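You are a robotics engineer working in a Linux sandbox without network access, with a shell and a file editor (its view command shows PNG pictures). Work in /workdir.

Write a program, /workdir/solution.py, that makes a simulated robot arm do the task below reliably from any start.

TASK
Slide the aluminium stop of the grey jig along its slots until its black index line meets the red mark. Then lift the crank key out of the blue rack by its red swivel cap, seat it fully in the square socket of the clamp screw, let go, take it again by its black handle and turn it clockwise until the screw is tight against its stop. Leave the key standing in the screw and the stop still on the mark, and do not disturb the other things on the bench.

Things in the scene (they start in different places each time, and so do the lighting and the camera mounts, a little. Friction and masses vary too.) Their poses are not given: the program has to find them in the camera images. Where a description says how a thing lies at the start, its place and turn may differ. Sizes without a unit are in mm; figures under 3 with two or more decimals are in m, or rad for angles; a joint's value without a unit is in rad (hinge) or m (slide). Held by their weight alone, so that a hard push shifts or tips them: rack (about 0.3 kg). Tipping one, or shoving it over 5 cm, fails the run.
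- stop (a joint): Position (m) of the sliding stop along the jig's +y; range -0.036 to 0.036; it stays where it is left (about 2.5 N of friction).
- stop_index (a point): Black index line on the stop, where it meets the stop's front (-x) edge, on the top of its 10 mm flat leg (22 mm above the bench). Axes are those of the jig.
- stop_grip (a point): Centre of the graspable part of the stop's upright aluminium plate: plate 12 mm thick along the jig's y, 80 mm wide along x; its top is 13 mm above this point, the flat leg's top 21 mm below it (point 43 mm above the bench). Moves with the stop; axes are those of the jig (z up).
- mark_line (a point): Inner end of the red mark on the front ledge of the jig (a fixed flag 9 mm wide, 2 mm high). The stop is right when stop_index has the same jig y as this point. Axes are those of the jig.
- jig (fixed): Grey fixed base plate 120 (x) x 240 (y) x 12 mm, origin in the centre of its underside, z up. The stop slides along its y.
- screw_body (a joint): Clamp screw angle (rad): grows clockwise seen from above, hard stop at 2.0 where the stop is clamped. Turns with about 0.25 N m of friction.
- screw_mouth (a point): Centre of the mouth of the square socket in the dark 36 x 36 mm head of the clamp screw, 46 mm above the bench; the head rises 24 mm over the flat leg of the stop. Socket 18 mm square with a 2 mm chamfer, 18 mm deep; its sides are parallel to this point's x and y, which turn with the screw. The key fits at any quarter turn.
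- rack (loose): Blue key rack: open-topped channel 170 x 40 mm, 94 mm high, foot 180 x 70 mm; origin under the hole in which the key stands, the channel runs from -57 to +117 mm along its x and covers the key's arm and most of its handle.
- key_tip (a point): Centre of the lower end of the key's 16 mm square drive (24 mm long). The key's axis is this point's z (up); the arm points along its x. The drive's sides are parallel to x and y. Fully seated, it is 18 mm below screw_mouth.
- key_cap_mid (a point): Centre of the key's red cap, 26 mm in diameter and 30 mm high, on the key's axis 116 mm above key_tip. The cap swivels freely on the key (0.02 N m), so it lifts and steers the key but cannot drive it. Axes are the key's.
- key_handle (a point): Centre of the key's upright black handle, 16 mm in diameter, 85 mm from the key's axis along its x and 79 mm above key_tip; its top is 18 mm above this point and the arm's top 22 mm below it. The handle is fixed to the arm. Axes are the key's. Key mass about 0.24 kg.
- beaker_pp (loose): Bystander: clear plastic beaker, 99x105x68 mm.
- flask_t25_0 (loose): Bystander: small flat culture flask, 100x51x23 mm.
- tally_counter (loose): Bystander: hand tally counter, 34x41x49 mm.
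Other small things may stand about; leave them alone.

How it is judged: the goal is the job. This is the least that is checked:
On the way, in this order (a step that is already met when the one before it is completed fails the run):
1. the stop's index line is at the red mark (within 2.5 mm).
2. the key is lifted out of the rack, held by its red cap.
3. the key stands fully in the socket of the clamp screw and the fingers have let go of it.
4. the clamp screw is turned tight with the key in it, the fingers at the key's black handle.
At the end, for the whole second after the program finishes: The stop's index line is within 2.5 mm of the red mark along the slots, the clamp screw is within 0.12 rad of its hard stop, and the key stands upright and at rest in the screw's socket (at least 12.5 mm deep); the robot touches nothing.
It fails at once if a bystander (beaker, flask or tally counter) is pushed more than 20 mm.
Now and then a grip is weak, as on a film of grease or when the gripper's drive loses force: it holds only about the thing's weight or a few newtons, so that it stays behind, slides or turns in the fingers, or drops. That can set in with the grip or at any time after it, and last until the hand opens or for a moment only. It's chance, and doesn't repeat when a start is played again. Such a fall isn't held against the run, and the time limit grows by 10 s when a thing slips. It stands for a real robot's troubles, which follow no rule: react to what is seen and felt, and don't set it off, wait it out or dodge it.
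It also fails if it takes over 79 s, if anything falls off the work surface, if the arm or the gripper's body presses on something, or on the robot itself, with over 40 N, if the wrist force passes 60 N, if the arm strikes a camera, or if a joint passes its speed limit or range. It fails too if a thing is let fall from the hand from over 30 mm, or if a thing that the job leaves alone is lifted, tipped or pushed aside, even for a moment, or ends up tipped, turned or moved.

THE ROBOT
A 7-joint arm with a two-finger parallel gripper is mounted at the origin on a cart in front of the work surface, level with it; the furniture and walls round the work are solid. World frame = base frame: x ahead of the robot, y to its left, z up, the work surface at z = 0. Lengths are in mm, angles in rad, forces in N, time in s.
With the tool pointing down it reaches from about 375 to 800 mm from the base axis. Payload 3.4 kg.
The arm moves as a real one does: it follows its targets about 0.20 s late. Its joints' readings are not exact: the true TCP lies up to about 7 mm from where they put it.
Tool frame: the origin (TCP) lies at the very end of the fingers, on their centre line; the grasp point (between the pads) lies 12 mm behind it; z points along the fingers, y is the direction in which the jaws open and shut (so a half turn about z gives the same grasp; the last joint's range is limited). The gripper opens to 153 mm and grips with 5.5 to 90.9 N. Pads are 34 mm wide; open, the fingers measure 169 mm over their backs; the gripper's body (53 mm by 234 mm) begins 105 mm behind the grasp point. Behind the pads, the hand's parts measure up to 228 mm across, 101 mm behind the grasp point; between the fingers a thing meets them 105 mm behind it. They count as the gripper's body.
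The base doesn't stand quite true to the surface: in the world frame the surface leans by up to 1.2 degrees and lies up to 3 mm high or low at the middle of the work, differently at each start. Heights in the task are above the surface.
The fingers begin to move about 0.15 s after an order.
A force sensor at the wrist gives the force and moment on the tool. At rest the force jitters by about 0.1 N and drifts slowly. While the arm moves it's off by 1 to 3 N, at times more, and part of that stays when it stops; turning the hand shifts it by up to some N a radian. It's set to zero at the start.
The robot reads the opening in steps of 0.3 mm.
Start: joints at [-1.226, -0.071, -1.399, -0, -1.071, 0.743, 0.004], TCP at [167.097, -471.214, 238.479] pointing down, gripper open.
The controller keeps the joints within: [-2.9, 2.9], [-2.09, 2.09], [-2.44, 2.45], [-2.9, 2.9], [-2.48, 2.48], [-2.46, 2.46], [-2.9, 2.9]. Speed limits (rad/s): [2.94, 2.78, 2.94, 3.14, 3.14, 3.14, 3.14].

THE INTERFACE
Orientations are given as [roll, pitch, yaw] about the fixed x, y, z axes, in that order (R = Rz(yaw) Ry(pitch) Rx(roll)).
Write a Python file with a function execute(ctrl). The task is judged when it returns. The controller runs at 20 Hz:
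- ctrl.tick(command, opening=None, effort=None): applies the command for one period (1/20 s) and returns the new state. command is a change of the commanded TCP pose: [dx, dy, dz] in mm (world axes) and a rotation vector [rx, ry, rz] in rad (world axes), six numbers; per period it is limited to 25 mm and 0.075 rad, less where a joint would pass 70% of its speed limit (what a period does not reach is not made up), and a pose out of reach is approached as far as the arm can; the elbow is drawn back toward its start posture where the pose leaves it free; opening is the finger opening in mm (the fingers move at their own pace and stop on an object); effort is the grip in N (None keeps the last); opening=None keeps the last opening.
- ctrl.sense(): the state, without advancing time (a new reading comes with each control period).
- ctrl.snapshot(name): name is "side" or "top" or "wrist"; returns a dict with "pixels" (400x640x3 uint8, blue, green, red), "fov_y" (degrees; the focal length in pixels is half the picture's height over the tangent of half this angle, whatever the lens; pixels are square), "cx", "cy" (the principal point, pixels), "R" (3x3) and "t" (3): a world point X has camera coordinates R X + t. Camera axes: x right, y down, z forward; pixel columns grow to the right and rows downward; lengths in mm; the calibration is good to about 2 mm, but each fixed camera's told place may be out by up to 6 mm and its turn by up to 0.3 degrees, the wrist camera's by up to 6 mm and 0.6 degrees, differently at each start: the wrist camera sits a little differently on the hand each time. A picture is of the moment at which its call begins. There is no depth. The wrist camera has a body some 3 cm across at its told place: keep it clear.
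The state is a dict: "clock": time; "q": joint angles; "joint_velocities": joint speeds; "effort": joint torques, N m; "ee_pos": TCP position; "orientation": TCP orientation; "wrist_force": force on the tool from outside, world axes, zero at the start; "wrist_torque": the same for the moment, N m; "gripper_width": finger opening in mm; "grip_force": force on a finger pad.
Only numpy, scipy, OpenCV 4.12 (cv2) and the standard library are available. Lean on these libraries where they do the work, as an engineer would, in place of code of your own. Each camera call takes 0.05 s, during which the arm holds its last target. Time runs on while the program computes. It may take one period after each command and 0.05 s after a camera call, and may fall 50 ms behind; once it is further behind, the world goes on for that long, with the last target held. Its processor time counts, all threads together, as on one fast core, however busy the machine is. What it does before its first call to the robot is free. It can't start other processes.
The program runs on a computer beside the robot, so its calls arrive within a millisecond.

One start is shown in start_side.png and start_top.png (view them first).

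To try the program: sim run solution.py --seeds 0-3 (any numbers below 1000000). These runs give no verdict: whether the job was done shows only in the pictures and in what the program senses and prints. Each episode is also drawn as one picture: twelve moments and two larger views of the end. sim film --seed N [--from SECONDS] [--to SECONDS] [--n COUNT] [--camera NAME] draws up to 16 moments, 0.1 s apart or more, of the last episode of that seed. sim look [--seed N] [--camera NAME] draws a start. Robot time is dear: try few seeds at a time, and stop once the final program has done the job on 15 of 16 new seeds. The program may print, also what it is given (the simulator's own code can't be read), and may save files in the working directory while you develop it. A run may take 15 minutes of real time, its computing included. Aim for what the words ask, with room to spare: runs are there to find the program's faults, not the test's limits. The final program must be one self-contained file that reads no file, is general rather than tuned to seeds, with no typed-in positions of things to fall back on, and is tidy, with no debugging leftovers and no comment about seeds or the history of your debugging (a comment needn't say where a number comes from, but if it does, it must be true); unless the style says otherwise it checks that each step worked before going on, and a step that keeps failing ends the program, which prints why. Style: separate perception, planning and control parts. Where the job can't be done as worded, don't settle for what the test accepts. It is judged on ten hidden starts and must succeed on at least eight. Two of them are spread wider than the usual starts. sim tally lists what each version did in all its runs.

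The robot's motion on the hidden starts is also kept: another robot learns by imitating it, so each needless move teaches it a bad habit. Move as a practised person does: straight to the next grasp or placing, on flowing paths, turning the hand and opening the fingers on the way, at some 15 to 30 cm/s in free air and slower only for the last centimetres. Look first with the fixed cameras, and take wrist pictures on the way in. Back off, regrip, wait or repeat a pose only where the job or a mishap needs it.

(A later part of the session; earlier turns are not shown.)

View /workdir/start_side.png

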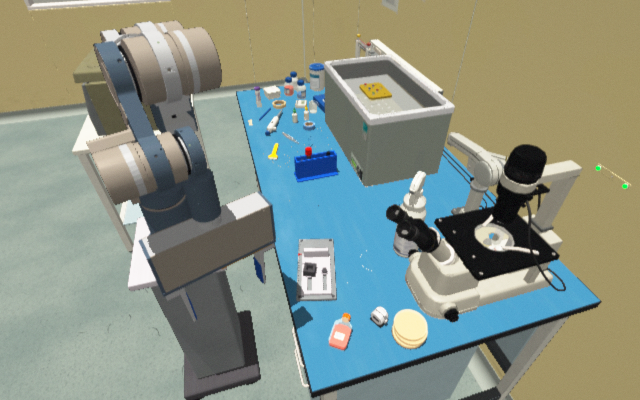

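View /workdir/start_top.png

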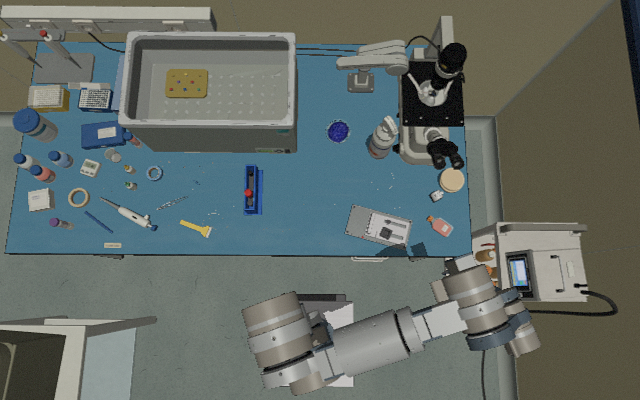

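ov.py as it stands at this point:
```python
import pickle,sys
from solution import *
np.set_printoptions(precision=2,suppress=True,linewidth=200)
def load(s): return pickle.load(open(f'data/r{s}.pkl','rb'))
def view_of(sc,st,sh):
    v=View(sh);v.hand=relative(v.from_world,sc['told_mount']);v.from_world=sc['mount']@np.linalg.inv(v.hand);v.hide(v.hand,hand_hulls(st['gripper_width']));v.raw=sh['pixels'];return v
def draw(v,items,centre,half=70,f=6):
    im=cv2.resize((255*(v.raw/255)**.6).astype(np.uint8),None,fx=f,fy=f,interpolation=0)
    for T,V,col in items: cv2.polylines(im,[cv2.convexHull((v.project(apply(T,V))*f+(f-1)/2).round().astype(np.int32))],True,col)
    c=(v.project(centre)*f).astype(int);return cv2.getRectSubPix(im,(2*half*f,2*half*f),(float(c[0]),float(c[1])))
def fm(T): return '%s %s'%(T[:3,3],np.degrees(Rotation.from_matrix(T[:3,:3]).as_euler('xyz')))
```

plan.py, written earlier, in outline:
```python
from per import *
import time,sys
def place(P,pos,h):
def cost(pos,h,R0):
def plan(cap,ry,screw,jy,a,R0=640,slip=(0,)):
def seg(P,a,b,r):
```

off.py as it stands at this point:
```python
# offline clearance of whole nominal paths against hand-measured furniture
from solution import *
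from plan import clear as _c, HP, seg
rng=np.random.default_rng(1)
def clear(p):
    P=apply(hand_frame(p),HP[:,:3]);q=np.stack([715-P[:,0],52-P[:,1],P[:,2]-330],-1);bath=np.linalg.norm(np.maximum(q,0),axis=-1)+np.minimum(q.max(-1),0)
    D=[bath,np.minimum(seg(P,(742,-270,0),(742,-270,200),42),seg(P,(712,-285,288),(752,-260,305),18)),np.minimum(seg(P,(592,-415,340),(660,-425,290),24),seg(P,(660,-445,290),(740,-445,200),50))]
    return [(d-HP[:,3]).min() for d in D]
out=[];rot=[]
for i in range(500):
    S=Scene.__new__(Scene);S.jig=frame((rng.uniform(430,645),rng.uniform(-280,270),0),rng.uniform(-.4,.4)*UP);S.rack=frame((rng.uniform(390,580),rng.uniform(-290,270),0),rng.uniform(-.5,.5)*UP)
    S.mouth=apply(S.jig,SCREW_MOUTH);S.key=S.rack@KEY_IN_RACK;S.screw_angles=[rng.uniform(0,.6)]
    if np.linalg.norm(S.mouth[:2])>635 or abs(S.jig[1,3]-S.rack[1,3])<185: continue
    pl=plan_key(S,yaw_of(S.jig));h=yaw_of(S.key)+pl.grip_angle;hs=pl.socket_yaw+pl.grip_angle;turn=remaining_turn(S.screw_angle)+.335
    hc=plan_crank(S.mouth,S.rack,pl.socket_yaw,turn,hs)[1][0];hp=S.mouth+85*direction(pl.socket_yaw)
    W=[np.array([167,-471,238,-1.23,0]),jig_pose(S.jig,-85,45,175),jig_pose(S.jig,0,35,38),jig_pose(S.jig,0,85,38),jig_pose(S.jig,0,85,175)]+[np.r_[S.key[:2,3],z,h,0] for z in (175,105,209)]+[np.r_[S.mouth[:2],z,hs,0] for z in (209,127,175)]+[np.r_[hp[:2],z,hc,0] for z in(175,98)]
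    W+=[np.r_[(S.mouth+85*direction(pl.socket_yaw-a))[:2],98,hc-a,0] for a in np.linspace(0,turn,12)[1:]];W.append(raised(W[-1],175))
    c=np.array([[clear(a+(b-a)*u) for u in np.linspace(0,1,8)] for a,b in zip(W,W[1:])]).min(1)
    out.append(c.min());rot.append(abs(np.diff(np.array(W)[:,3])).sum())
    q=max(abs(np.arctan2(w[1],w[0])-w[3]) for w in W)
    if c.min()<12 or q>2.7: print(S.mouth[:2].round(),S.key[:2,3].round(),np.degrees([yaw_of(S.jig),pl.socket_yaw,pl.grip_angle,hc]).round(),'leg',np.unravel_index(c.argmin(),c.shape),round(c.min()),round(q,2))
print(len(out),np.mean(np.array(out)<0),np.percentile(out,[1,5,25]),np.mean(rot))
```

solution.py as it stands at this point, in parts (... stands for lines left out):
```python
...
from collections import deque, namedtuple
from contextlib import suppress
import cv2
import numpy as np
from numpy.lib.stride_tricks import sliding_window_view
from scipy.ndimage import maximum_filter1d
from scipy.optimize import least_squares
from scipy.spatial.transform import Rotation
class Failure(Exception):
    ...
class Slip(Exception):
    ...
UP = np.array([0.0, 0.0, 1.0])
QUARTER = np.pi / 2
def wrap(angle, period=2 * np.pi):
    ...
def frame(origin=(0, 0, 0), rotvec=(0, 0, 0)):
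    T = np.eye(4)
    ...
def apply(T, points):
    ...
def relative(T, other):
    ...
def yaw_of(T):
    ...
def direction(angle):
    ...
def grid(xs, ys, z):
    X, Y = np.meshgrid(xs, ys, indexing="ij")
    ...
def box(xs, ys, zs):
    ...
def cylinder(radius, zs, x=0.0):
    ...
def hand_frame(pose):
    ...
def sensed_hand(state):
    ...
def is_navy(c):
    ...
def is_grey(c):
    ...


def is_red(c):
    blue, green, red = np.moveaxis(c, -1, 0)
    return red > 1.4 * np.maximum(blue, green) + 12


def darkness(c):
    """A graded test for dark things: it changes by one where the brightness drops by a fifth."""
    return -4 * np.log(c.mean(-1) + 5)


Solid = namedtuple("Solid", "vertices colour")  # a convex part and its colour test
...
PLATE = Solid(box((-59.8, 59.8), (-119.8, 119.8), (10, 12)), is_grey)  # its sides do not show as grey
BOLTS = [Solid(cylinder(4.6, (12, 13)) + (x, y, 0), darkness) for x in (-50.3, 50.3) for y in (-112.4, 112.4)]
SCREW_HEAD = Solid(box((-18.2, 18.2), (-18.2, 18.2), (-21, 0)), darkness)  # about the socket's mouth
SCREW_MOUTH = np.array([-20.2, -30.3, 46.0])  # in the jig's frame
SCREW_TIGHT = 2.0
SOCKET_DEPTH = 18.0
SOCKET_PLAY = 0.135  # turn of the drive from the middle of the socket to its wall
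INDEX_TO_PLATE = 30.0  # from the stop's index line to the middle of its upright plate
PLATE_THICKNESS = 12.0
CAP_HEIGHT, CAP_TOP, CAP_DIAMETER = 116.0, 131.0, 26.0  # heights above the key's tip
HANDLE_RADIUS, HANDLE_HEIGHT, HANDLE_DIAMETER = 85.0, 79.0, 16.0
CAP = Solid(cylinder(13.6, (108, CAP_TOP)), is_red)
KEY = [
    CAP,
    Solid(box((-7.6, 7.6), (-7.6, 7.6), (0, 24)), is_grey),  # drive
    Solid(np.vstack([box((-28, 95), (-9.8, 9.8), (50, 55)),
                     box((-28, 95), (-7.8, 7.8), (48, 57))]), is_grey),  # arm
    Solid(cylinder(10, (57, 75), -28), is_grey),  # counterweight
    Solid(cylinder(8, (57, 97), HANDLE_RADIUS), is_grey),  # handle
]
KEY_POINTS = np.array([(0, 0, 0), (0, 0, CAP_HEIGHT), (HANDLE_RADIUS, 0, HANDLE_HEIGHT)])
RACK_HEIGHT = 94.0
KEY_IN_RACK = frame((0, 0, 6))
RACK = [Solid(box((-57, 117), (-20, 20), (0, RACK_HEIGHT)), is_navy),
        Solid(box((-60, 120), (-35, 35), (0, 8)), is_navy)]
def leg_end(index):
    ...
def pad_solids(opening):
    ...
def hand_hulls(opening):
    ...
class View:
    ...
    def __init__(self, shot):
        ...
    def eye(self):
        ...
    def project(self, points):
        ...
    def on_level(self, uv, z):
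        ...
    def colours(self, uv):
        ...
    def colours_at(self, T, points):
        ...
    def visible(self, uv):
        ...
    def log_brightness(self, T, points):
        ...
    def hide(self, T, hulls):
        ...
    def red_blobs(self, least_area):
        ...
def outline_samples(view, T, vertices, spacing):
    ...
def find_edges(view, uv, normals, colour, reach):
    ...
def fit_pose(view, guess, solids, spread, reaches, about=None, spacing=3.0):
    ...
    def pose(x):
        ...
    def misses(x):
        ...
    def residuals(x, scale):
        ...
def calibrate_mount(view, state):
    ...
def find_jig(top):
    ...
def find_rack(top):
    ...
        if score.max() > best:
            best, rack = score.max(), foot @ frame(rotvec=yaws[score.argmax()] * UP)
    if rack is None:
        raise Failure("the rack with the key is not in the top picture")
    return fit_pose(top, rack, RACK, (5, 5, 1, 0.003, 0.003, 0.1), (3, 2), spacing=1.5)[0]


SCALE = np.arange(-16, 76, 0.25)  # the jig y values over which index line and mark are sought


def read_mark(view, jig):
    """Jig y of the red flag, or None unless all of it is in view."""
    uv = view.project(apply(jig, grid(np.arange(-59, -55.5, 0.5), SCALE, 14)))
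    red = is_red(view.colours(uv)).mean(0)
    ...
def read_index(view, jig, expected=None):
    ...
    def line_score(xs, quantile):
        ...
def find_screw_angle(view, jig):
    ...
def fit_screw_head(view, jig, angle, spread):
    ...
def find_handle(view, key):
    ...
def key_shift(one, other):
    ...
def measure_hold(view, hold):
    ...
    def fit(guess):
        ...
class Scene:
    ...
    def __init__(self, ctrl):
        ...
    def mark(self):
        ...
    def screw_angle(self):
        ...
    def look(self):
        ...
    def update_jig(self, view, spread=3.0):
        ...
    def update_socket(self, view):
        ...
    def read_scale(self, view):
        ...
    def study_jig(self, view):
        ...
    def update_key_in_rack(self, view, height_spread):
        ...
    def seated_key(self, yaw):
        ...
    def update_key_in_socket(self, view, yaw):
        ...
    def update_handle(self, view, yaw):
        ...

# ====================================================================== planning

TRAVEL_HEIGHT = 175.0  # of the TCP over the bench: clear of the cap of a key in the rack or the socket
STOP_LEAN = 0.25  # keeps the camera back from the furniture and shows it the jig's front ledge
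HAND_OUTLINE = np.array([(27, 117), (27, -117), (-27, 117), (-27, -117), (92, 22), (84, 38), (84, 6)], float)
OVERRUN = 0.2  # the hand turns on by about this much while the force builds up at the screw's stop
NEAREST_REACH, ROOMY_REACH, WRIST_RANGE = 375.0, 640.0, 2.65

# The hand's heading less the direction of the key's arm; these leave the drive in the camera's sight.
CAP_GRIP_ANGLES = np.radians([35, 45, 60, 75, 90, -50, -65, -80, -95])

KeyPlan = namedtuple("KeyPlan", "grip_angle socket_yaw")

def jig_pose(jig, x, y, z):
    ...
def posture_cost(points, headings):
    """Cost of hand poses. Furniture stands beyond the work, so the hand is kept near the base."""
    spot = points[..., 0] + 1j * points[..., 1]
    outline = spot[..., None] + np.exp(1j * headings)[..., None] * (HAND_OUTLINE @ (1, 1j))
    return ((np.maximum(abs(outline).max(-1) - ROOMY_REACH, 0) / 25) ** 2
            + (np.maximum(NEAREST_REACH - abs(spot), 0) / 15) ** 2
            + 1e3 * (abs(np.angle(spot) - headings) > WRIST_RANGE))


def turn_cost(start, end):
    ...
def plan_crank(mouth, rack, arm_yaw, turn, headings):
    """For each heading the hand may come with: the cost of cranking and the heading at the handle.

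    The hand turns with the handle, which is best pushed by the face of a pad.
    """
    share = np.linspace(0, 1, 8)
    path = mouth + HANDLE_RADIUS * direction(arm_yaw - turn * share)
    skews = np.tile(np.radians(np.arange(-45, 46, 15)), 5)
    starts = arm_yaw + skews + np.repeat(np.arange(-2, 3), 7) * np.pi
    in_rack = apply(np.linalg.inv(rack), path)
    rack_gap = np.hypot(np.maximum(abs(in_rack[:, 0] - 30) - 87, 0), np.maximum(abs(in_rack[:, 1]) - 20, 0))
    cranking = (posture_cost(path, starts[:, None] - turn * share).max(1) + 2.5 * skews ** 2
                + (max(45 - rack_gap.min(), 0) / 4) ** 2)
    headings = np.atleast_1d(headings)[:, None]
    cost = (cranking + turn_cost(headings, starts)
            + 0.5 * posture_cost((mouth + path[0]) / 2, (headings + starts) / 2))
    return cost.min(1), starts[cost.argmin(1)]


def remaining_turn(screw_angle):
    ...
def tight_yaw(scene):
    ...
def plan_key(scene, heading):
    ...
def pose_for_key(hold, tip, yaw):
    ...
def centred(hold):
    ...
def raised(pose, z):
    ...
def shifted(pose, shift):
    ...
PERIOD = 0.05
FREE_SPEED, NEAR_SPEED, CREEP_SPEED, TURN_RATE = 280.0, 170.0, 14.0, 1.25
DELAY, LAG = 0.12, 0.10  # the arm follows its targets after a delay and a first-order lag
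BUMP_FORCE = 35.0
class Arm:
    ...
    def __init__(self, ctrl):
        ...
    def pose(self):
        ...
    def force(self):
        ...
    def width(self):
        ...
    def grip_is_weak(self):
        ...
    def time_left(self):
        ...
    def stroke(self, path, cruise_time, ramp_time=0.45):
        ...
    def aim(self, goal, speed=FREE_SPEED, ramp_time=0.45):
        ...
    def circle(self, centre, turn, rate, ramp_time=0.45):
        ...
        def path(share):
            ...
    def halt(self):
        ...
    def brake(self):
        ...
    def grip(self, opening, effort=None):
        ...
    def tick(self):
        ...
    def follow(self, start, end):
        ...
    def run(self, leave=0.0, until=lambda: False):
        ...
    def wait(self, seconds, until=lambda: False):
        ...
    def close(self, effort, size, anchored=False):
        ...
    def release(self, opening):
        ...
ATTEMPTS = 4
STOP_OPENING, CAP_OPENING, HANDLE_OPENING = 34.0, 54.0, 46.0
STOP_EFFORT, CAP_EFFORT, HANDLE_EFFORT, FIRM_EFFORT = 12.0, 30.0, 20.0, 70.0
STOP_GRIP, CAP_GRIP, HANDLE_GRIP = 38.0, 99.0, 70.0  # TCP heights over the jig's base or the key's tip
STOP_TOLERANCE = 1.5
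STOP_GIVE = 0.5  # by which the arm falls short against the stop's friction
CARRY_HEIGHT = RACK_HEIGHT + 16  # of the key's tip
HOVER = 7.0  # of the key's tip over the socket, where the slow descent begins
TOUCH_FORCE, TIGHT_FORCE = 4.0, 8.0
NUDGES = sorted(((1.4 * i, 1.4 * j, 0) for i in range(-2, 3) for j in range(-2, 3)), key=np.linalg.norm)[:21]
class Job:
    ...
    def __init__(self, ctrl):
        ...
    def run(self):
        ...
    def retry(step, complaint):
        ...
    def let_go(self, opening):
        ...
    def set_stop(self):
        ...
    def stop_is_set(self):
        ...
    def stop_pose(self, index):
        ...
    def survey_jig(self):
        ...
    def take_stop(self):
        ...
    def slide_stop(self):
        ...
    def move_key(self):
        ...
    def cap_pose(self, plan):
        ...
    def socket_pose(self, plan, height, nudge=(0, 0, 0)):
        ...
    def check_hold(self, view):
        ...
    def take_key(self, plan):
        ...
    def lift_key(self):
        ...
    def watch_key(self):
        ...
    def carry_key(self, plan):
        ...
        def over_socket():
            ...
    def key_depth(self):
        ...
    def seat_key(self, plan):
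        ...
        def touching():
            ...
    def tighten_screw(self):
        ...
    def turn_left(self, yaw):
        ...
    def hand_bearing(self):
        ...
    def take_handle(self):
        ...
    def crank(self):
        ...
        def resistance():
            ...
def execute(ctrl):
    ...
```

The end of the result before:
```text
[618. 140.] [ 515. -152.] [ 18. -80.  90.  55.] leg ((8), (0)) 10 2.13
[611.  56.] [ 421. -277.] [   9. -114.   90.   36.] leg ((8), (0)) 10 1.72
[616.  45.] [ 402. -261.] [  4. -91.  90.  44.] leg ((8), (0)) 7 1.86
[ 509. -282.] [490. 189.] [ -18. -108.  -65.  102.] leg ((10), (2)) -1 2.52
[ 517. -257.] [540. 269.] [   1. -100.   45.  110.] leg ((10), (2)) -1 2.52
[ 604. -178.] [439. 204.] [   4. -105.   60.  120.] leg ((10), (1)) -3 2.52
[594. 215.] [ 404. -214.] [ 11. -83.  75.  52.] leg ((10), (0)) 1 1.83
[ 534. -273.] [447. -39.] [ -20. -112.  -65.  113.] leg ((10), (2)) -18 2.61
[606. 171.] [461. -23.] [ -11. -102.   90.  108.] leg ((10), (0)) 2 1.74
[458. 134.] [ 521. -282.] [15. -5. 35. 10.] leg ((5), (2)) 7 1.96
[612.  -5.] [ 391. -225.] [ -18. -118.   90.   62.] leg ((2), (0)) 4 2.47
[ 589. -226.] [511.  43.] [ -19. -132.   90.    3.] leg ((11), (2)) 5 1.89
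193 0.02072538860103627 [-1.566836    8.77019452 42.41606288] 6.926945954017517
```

```bash
cd /workdir; python3 - <<'E'
s=open('solution.py').read()
def rep(a,b):
    global s
    assert s.count(a)==1,(a,s.count(a)); s=s.replace(a,b)
rep('''    headings = np.atleast_1d(headings)[:, None]
    cost = (cranking + turn_cost(headings, starts)
            + 0.5 * posture_cost((mouth + path[0]) / 2, (headings + starts) / 2))
''','''    headings = np.atleast_1d(headings)[:, None]
    changing_grip = posture_cost(mouth + share[:, None] * (path[0] - mouth),
                                 headings[..., None] + share * (starts - headings)[..., None]).max(-1)
    cost = cranking + changing_grip + turn_cost(headings, starts)
''')
rep("ROOMY_REACH, 0) / 25) ** 2","ROOMY_REACH, 0) / 35) ** 3")
rep("375.0, 640.0, 2.65","375.0, 630.0, 2.65")
open('solution.py','w').write(s)
E
sed -i 's/range(500)/range(1000)/; s/    pl=plan_key/    if apply(S.jig,PLATE.vertices)[:,0].max()>712: continue\n    pl=plan_key/' off.py; python3 off.py | sed 's/np.int64//g'
```

```text
[611.  56.] [ 421. -277.] [   9. -114.   90.   36.] leg ((8), (0)) 10 1.72
[616.  45.] [ 402. -261.] [  4. -91.  90.  44.] leg ((8), (0)) 7 1.86
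[609. 166.] [489. -90.] [  7. -94.  75.  41.] leg ((8), (0)) 11 1.82
[ 604. -178.] [439. 204.] [   4. -105.   60.  120.] leg ((10), (1)) -3 2.52
[594. 215.] [ 404. -214.] [ 11. -83.  75.  52.] leg ((10), (0)) 1 1.83
[ 534. -273.] [447. -39.] [ -20. -112.   90.  113.] leg ((10), (2)) -13 2.59
[458. 134.] [ 521. -282.] [15. -5. 35. 10.] leg ((5), (2)) 7 1.96
[ 560. -275.] [403.  29.] [  7. 187. -65. -23.] leg ((22), (1)) 10 2.58
[ 570. -239.] [513. -13.] [  -1. -118.   90.   17.] leg ((11), (2)) -20 1.78
[ 576. -255.] [504. 267.] [ -6. 174. -50. -21.] leg ((22), (1)) -15 2.58
[ 564. -251.] [418. 108.] [  3. 182. -65. -28.] leg ((22), (1)) 10 2.51
[580. 177.] [508. -60.] [ 21. -76.  60.  59.] leg ((10), (0)) 0 1.58
356 0.014044943820224719 [-1.39687367 17.71849391 42.80550263] 7.163755587950799
```

```bash
cd /workdir; sed 's/rng.uniform(430,645),rng.uniform(-280,270)/rng.uniform(520,610),rng.uniform(-275,-190)/; s/range(1000)/range(400)/; s/rng.uniform(-.4,.4)/rng.uniform(-.33,.33)/' off.py > off2.py; python3 off2.py | sed 's/np.int64//g'; cat > d.py <<'E'
from ov import *
from plan import HP
exec(open('off.py').read().split('out=[]')[0].split('rng=np.random.default_rng(1)')[1]);from plan import seg
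for seed in range(11):
    log=load(seed)[0];c=[]
    for s,_,_,_ in log[::2]:
        H=sensed_hand(s);c.append(clear(np.r_[H[:3,3],np.arctan2(-H[0,1],H[1,1]),np.arctan2(H[2,0],H[2,2])]))
    q=np.array([l[0]['q'] for l in log]);print(seed,np.min(c,0),'q7',abs(q[:,6]).max(),q.min(0),q.max(0))
E
python3 d.py
```

```text
[ 560. -287.] [487.  -4.] [ 13. 188. -65. -37.] leg ((10), (2)) 10 2.62
[ 580. -250.] [426. 159.] [ 11. 188. -65. -22.] leg ((23), (1)) -1 2.56
[ 537. -246.] [472. 196.] [   6. -112.   60.  -67.] leg ((11), (2)) 6 2.63
[ 575. -241.] [503. 224.] [ 10. 173. -50. -37.] leg ((22), (1)) 5 2.54
[ 571. -263.] [566.  58.] [ -16. -110.   60.  115.] leg ((10), (2)) -14 2.58
[ 562. -292.] [569. 251.] [ -7. 172. -50. -38.] leg ((20), (1)) 8 2.61
[ 566. -259.] [408. 219.] [ -10. -106.   90.  119.] leg ((10), (2)) -5 2.63
[ 538. -296.] [490. 189.] [-15. 165. -50. 120.] leg ((22), (1)) 11 2.63
[ 545. -297.] [540. 269.] [  1. 170. -50. -40.] leg ((10), (2)) 9 2.6
[ 520. -267.] [404. 198.] [ -13. -118.   60.  107.] leg ((10), (2)) -4 2.48
[ 562. -241.] [547. 159.] [ -12. -114.   60.  111.] leg ((10), (2)) 1 2.49
[ 579. -226.] [480.  40.] [ -19. -126.   75.    9.] leg ((11), (2)) -4 1.61
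[ 582. -222.] [533.  69.] [  -4. -117.   75.   18.] leg ((10), (2)) -8 1.33
[ 569. -277.] [511.   5.] [ -10. -107.   90.  118.] leg ((10), (2)) -19 2.64
[ 538. -223.] [433. 262.] [  -9. -118.   90.   17.] leg ((11), (2)) 11 1.43
[ 581. -228.] [476. 174.] [ 12. 174. -50. -36.] leg ((22), (1)) 5 2.55
[ 551. -293.] [558.  21.] [ 13. 170. -50. -55.] leg ((10), (2)) 7 2.58
[ 568. -278.] [532. 247.] [ -10. -120.   60.   15.] leg ((11), (2)) -2 1.35
[ 565. -237.] [500. 153.] [   5. -117.   60.   18.] leg ((11), (2)) -20 1.21
[ 565. -249.] [541. -29.] [ -11. -124.   75.   11.] leg ((11), (2)) 5 1.75
[ 575. -230.] [397.  -3.] [ -18. -129.   75.    6.] leg ((11), (2)) 8 1.58
[ 560. -282.] [416. 232.] [ -15. -112.   90.  113.] leg ((10), (2)) -15 2.57
[ 540. -298.] [395. 195.] [ -13. -121.   60.  104.] leg ((10), (2)) -18 2.45
[ 543. -299.] [450. 181.] [  2. 177. -65. -33.] leg ((10), (2)) 4 2.45
[ 549. -246.] [437. 142.] [  13. -110.   60.  -65.] leg ((11), (2)) -5 2.5
[ 566. -220.] [416. 127.] [ -10. -115.   60.   20.] leg ((11), (2)) -6 1.43
[ 557. -265.] [393.  47.] [-10. 170. -50. -25.] leg ((21), (1)) -5 2.53
[ 524. -260.] [563. 186.] [  16. -107.   45.  -62.] leg ((11), (2)) 0 2.38
[ 546. -289.] [411. -11.] [ 12. 191. -80. -34.] leg ((10), (2)) 3 2.56
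[ 572. -234.] [453. 236.] [  -4. -121.   75.   14.] leg ((11), (2)) -13 1.31
[ 532. -247.] [488. 243.] [  -3. -114.   60.  111.] leg ((10), (2)) 9 2.51
[ 538. -258.] [398. 166.] [   5. -116.   60.  -71.] leg ((11), (2)) 8 2.62
[ 569. -271.] [529. 155.] [ -15. -111.   90.  114.] leg ((10), (2)) -22 2.57
[ 553. -286.] [414.  -3.] [   7. -113.   90.  -68.] leg ((11), (2)) -14 2.54
[ 559. -276.] [400. 225.] [  8. 183. -65. -27.] leg ((22), (1)) 11 2.52
[ 561. -284.] [541.  63.] [  6. 172. -50. -38.] leg ((21), (1)) 9 2.6
[ 582. -250.] [550. 241.] [  -8. -113.   60.  112.] leg ((10), (2)) -4 2.49
[ 547. -244.] [492. 226.] [  -6. -110.   60.  115.] leg ((10), (2)) 0 2.57
[ 532. -293.] [440.   4.] [ -15. -117.   60.  108.] leg ((10), (2)) -20 2.52
[ 544. -253.] [530. 104.] [ -13. -110.   90.  115.] leg ((10), (2)) 0 2.58
[ 564. -275.] [508.  -7.] [  3. 171. -50. -39.] leg ((21), (1)) 6 2.56
[ 552. -265.] [434. -43.] [ -15. -113.   60.  112.] leg ((10), (2)) -15 2.54
[ 550. -232.] [540. 145.] [  11. -107.   60.  -62.] leg ((11), (2)) 5 2.55
[ 548. -294.] [447. -39.] [-16. 162. -50. 117.] leg ((22), (1)) 3 2.56
[ 573. -267.] [448. 195.] [   8. -115.   60.  -70.] leg ((11), (2)) -30 2.58
[ 536. -260.] [544. 164.] [  -4. -115.   60.  110.] leg ((10), (2)) 0 2.51
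178 0.12921348314606743 [-20.53250004 -14.03970299  10.79392791] 8.450376018367432
0 [ 75.09 142.86 223.7 ] q7 2.6275631791956706 [-1.23 -0.76 -1.96 -0.21 -1.36  0.32 -0.91] [ 0.71  0.12 -1.39  0.03 -0.85  0.74  2.63]
1 [122.08  63.45  85.12] q7 2.8746856420232563 [-1.23 -0.53 -1.95 -0.02 -1.2   0.24 -0.69] [ 0.17  0.25 -1.28  0.16 -0.88  0.74  2.87]
2 [86.1  78.89 85.54] q7 1.8495318623718022 [-1.23 -0.72 -1.93 -0.21 -1.35  0.39 -0.58] [ 0.77  0.22 -1.24  0.01 -0.79  0.78  1.85]
3 [82.83 72.21  9.28] q7 2.5774162352196375 [-1.23 -0.36 -1.83 -0.   -1.12  0.28 -0.61] [ 0.2   0.29 -1.24  0.14 -0.84  0.78  2.58]
4 [38.19 64.25 83.23] q7 1.82039974500351 [-1.23 -0.57 -1.85 -0.16 -1.25  0.38 -1.78] [ 0.42  0.23 -1.25  0.08 -0.76  0.78  1.82]
5 [121.14  55.32  17.09] q7 2.818565885911674 [-1.23 -0.36 -1.78 -0.01 -1.12  0.28 -0.33] [ 0.47  0.27 -1.21  0.08 -0.81  0.79  2.82]
6 [ 30.07 146.16 242.47] q7 1.5407313624098045 [-1.23 -0.57 -1.85 -0.12 -1.25  0.35 -1.54] [ 0.4   0.23 -1.19  0.07 -0.77  0.81  1.12]
7 [99.25 58.87 13.55] q7 1.496910313075148 [-1.23 -0.32 -1.73 -0.   -1.12  0.3  -1.5 ] [ 0.33  0.3  -1.15  0.1  -0.8   0.83  1.35]
8 [ 11.3  100.3  192.88] q7 1.6730089984359346 [-1.23 -0.55 -1.84 -0.03 -1.24  0.33 -1.46] [ 0.28  0.26 -1.18  0.08 -0.77  0.8   1.67]
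9 [166.38 100.81  40.29] q7 1.1674207979792313 [-1.23 -0.61 -2.13 -0.   -1.23  0.21 -1.16] [ 0.16  0.19 -1.38  0.19 -0.9   0.74  1.17]
10 [107.03 145.66  61.58] q7 1.7436971381400166 [-1.23 -0.75 -1.95 -0.2  -1.35  0.33 -1.64] [ 0.7   0.09 -1.4   0.07 -0.82  0.74  1.74]
```

```bash
cd /workdir; python3 - <<'E'
s=open('solution.py').read()
def rep(a,b):
    global s
    assert s.count(a)==1,(a,s.count(a)); s=s.replace(a,b)
rep('''def darkness(c):''','''def is_blue(c):
    blue, _, red = np.moveaxis(c, -1, 0)
    return blue - red > 0.25 * blue + 3


def darkness(c):''')
rep('''SCALE = np.arange''','''class Surroundings:
    """The furniture, as the large shapes that stand out from the blue bench in the fixed pictures."""

    def __init__(self, views, jig):
        self.gaps = []
        for view in views:
            view.hide(jig, [box((-75, 75), (-135, 135), (0, 56))])
            other = (~is_blue(view.pixels) & (view.hidden == 0)).astype(np.uint8)
            _, labels, stats, _ = cv2.connectedComponentsWithStats(other, connectivity=4)
            furniture = other * (stats[:, cv2.CC_STAT_AREA] > 600)[labels]
            outside, inside = (cv2.distanceTransform(mask, cv2.DIST_L2, 3) for mask in (1 - furniture, furniture))
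            self.gaps.append((view, outside - inside))

    def clearance(self, points):
        """A lower bound on the points' distance from furniture: a gap in either picture is a real one."""
        bounds = []
        for view, gap in self.gaps:
            column, row = np.moveaxis(view.project(points).round().astype(int), -1, 0)
            pixels = gap[row.clip(0, gap.shape[0] - 1), column.clip(0, gap.shape[1] - 1)]
            bounds.append(pixels * apply(view.from_world, points)[..., 2] / view.focal)
        return np.maximum(*bounds)


SCALE = np.arange''')
open('solution.py','w').write(s)
E
cat > d.py <<'E'
from ov import *
ims=[]
for seed in (3,6,11,15):
    d=pickle.load(open(f'data/s{seed}.pkl','rb'));top,side=View(d['top']),View(d['side']);J=find_jig(top);S=Surroundings([top,side],J)
    row=[]
    for (v,g),n in zip(S.gaps,('top','side')):
        im=d[n]['pixels'].copy();im[g<0]=im[g<0]//2+np.uint8([0,0,100]);row.append(im[50:350,140:560])
    for z in (230,330):
        c=S.clearance(grid(np.arange(850,250,-2.),np.arange(350,-550,-2.),z));im=cv2.applyColorMap(np.clip(128-c*2,0,255).astype(np.uint8),cv2.COLORMAP_JET);im[abs(c)<2.5]=0
        P=lambda x,y:(int((350-y)/2),int((850-x)/2))
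        cv2.rectangle(im,P(715,52),P(900,400),(255,255,255));cv2.circle(im,P(742,-270),21,(255,255,255));cv2.circle(im,P(592,-415),12,(255,255,255));cv2.circle(im,P(0,0),315,(255,255,255));row.append(im)
    ims.append(np.hstack(row))
cv2.imwrite('m.png',np.vstack(ims))
E
python3 d.py
```

View /workdir/m.png

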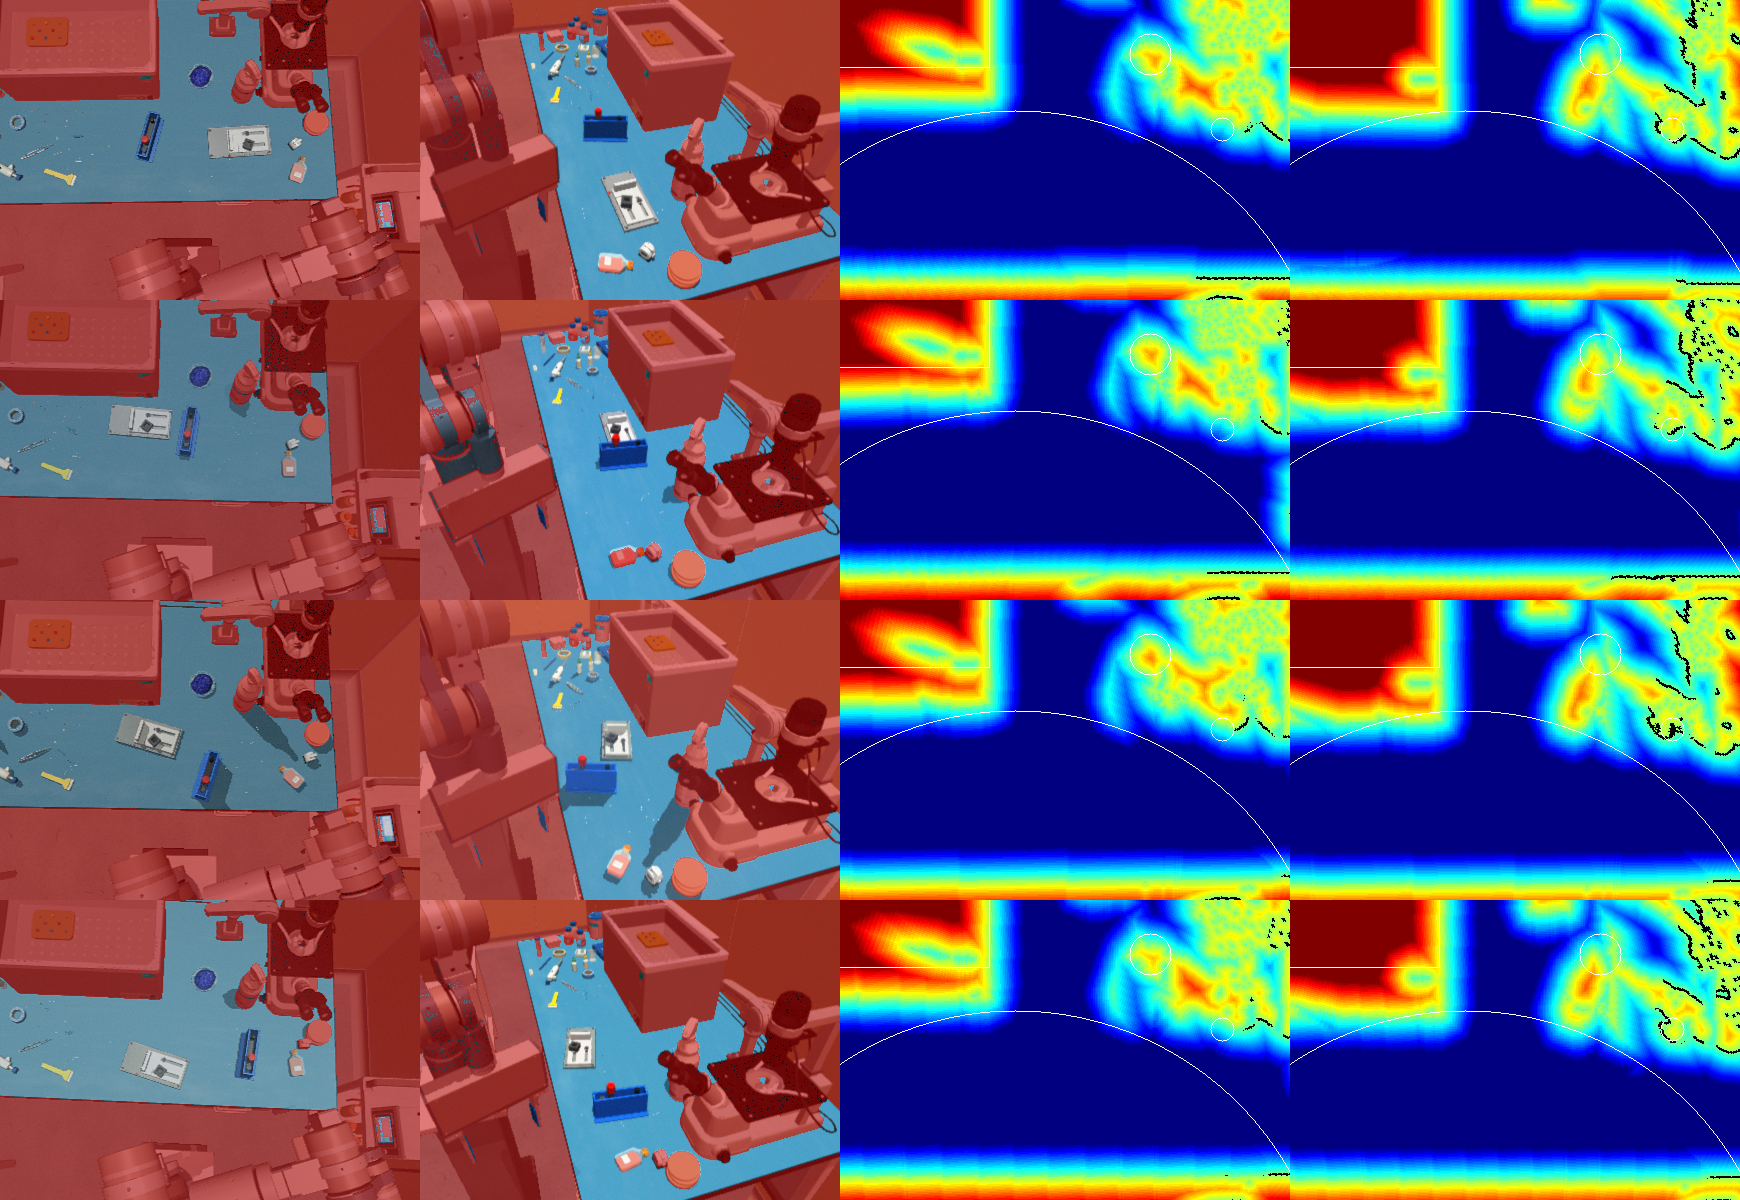

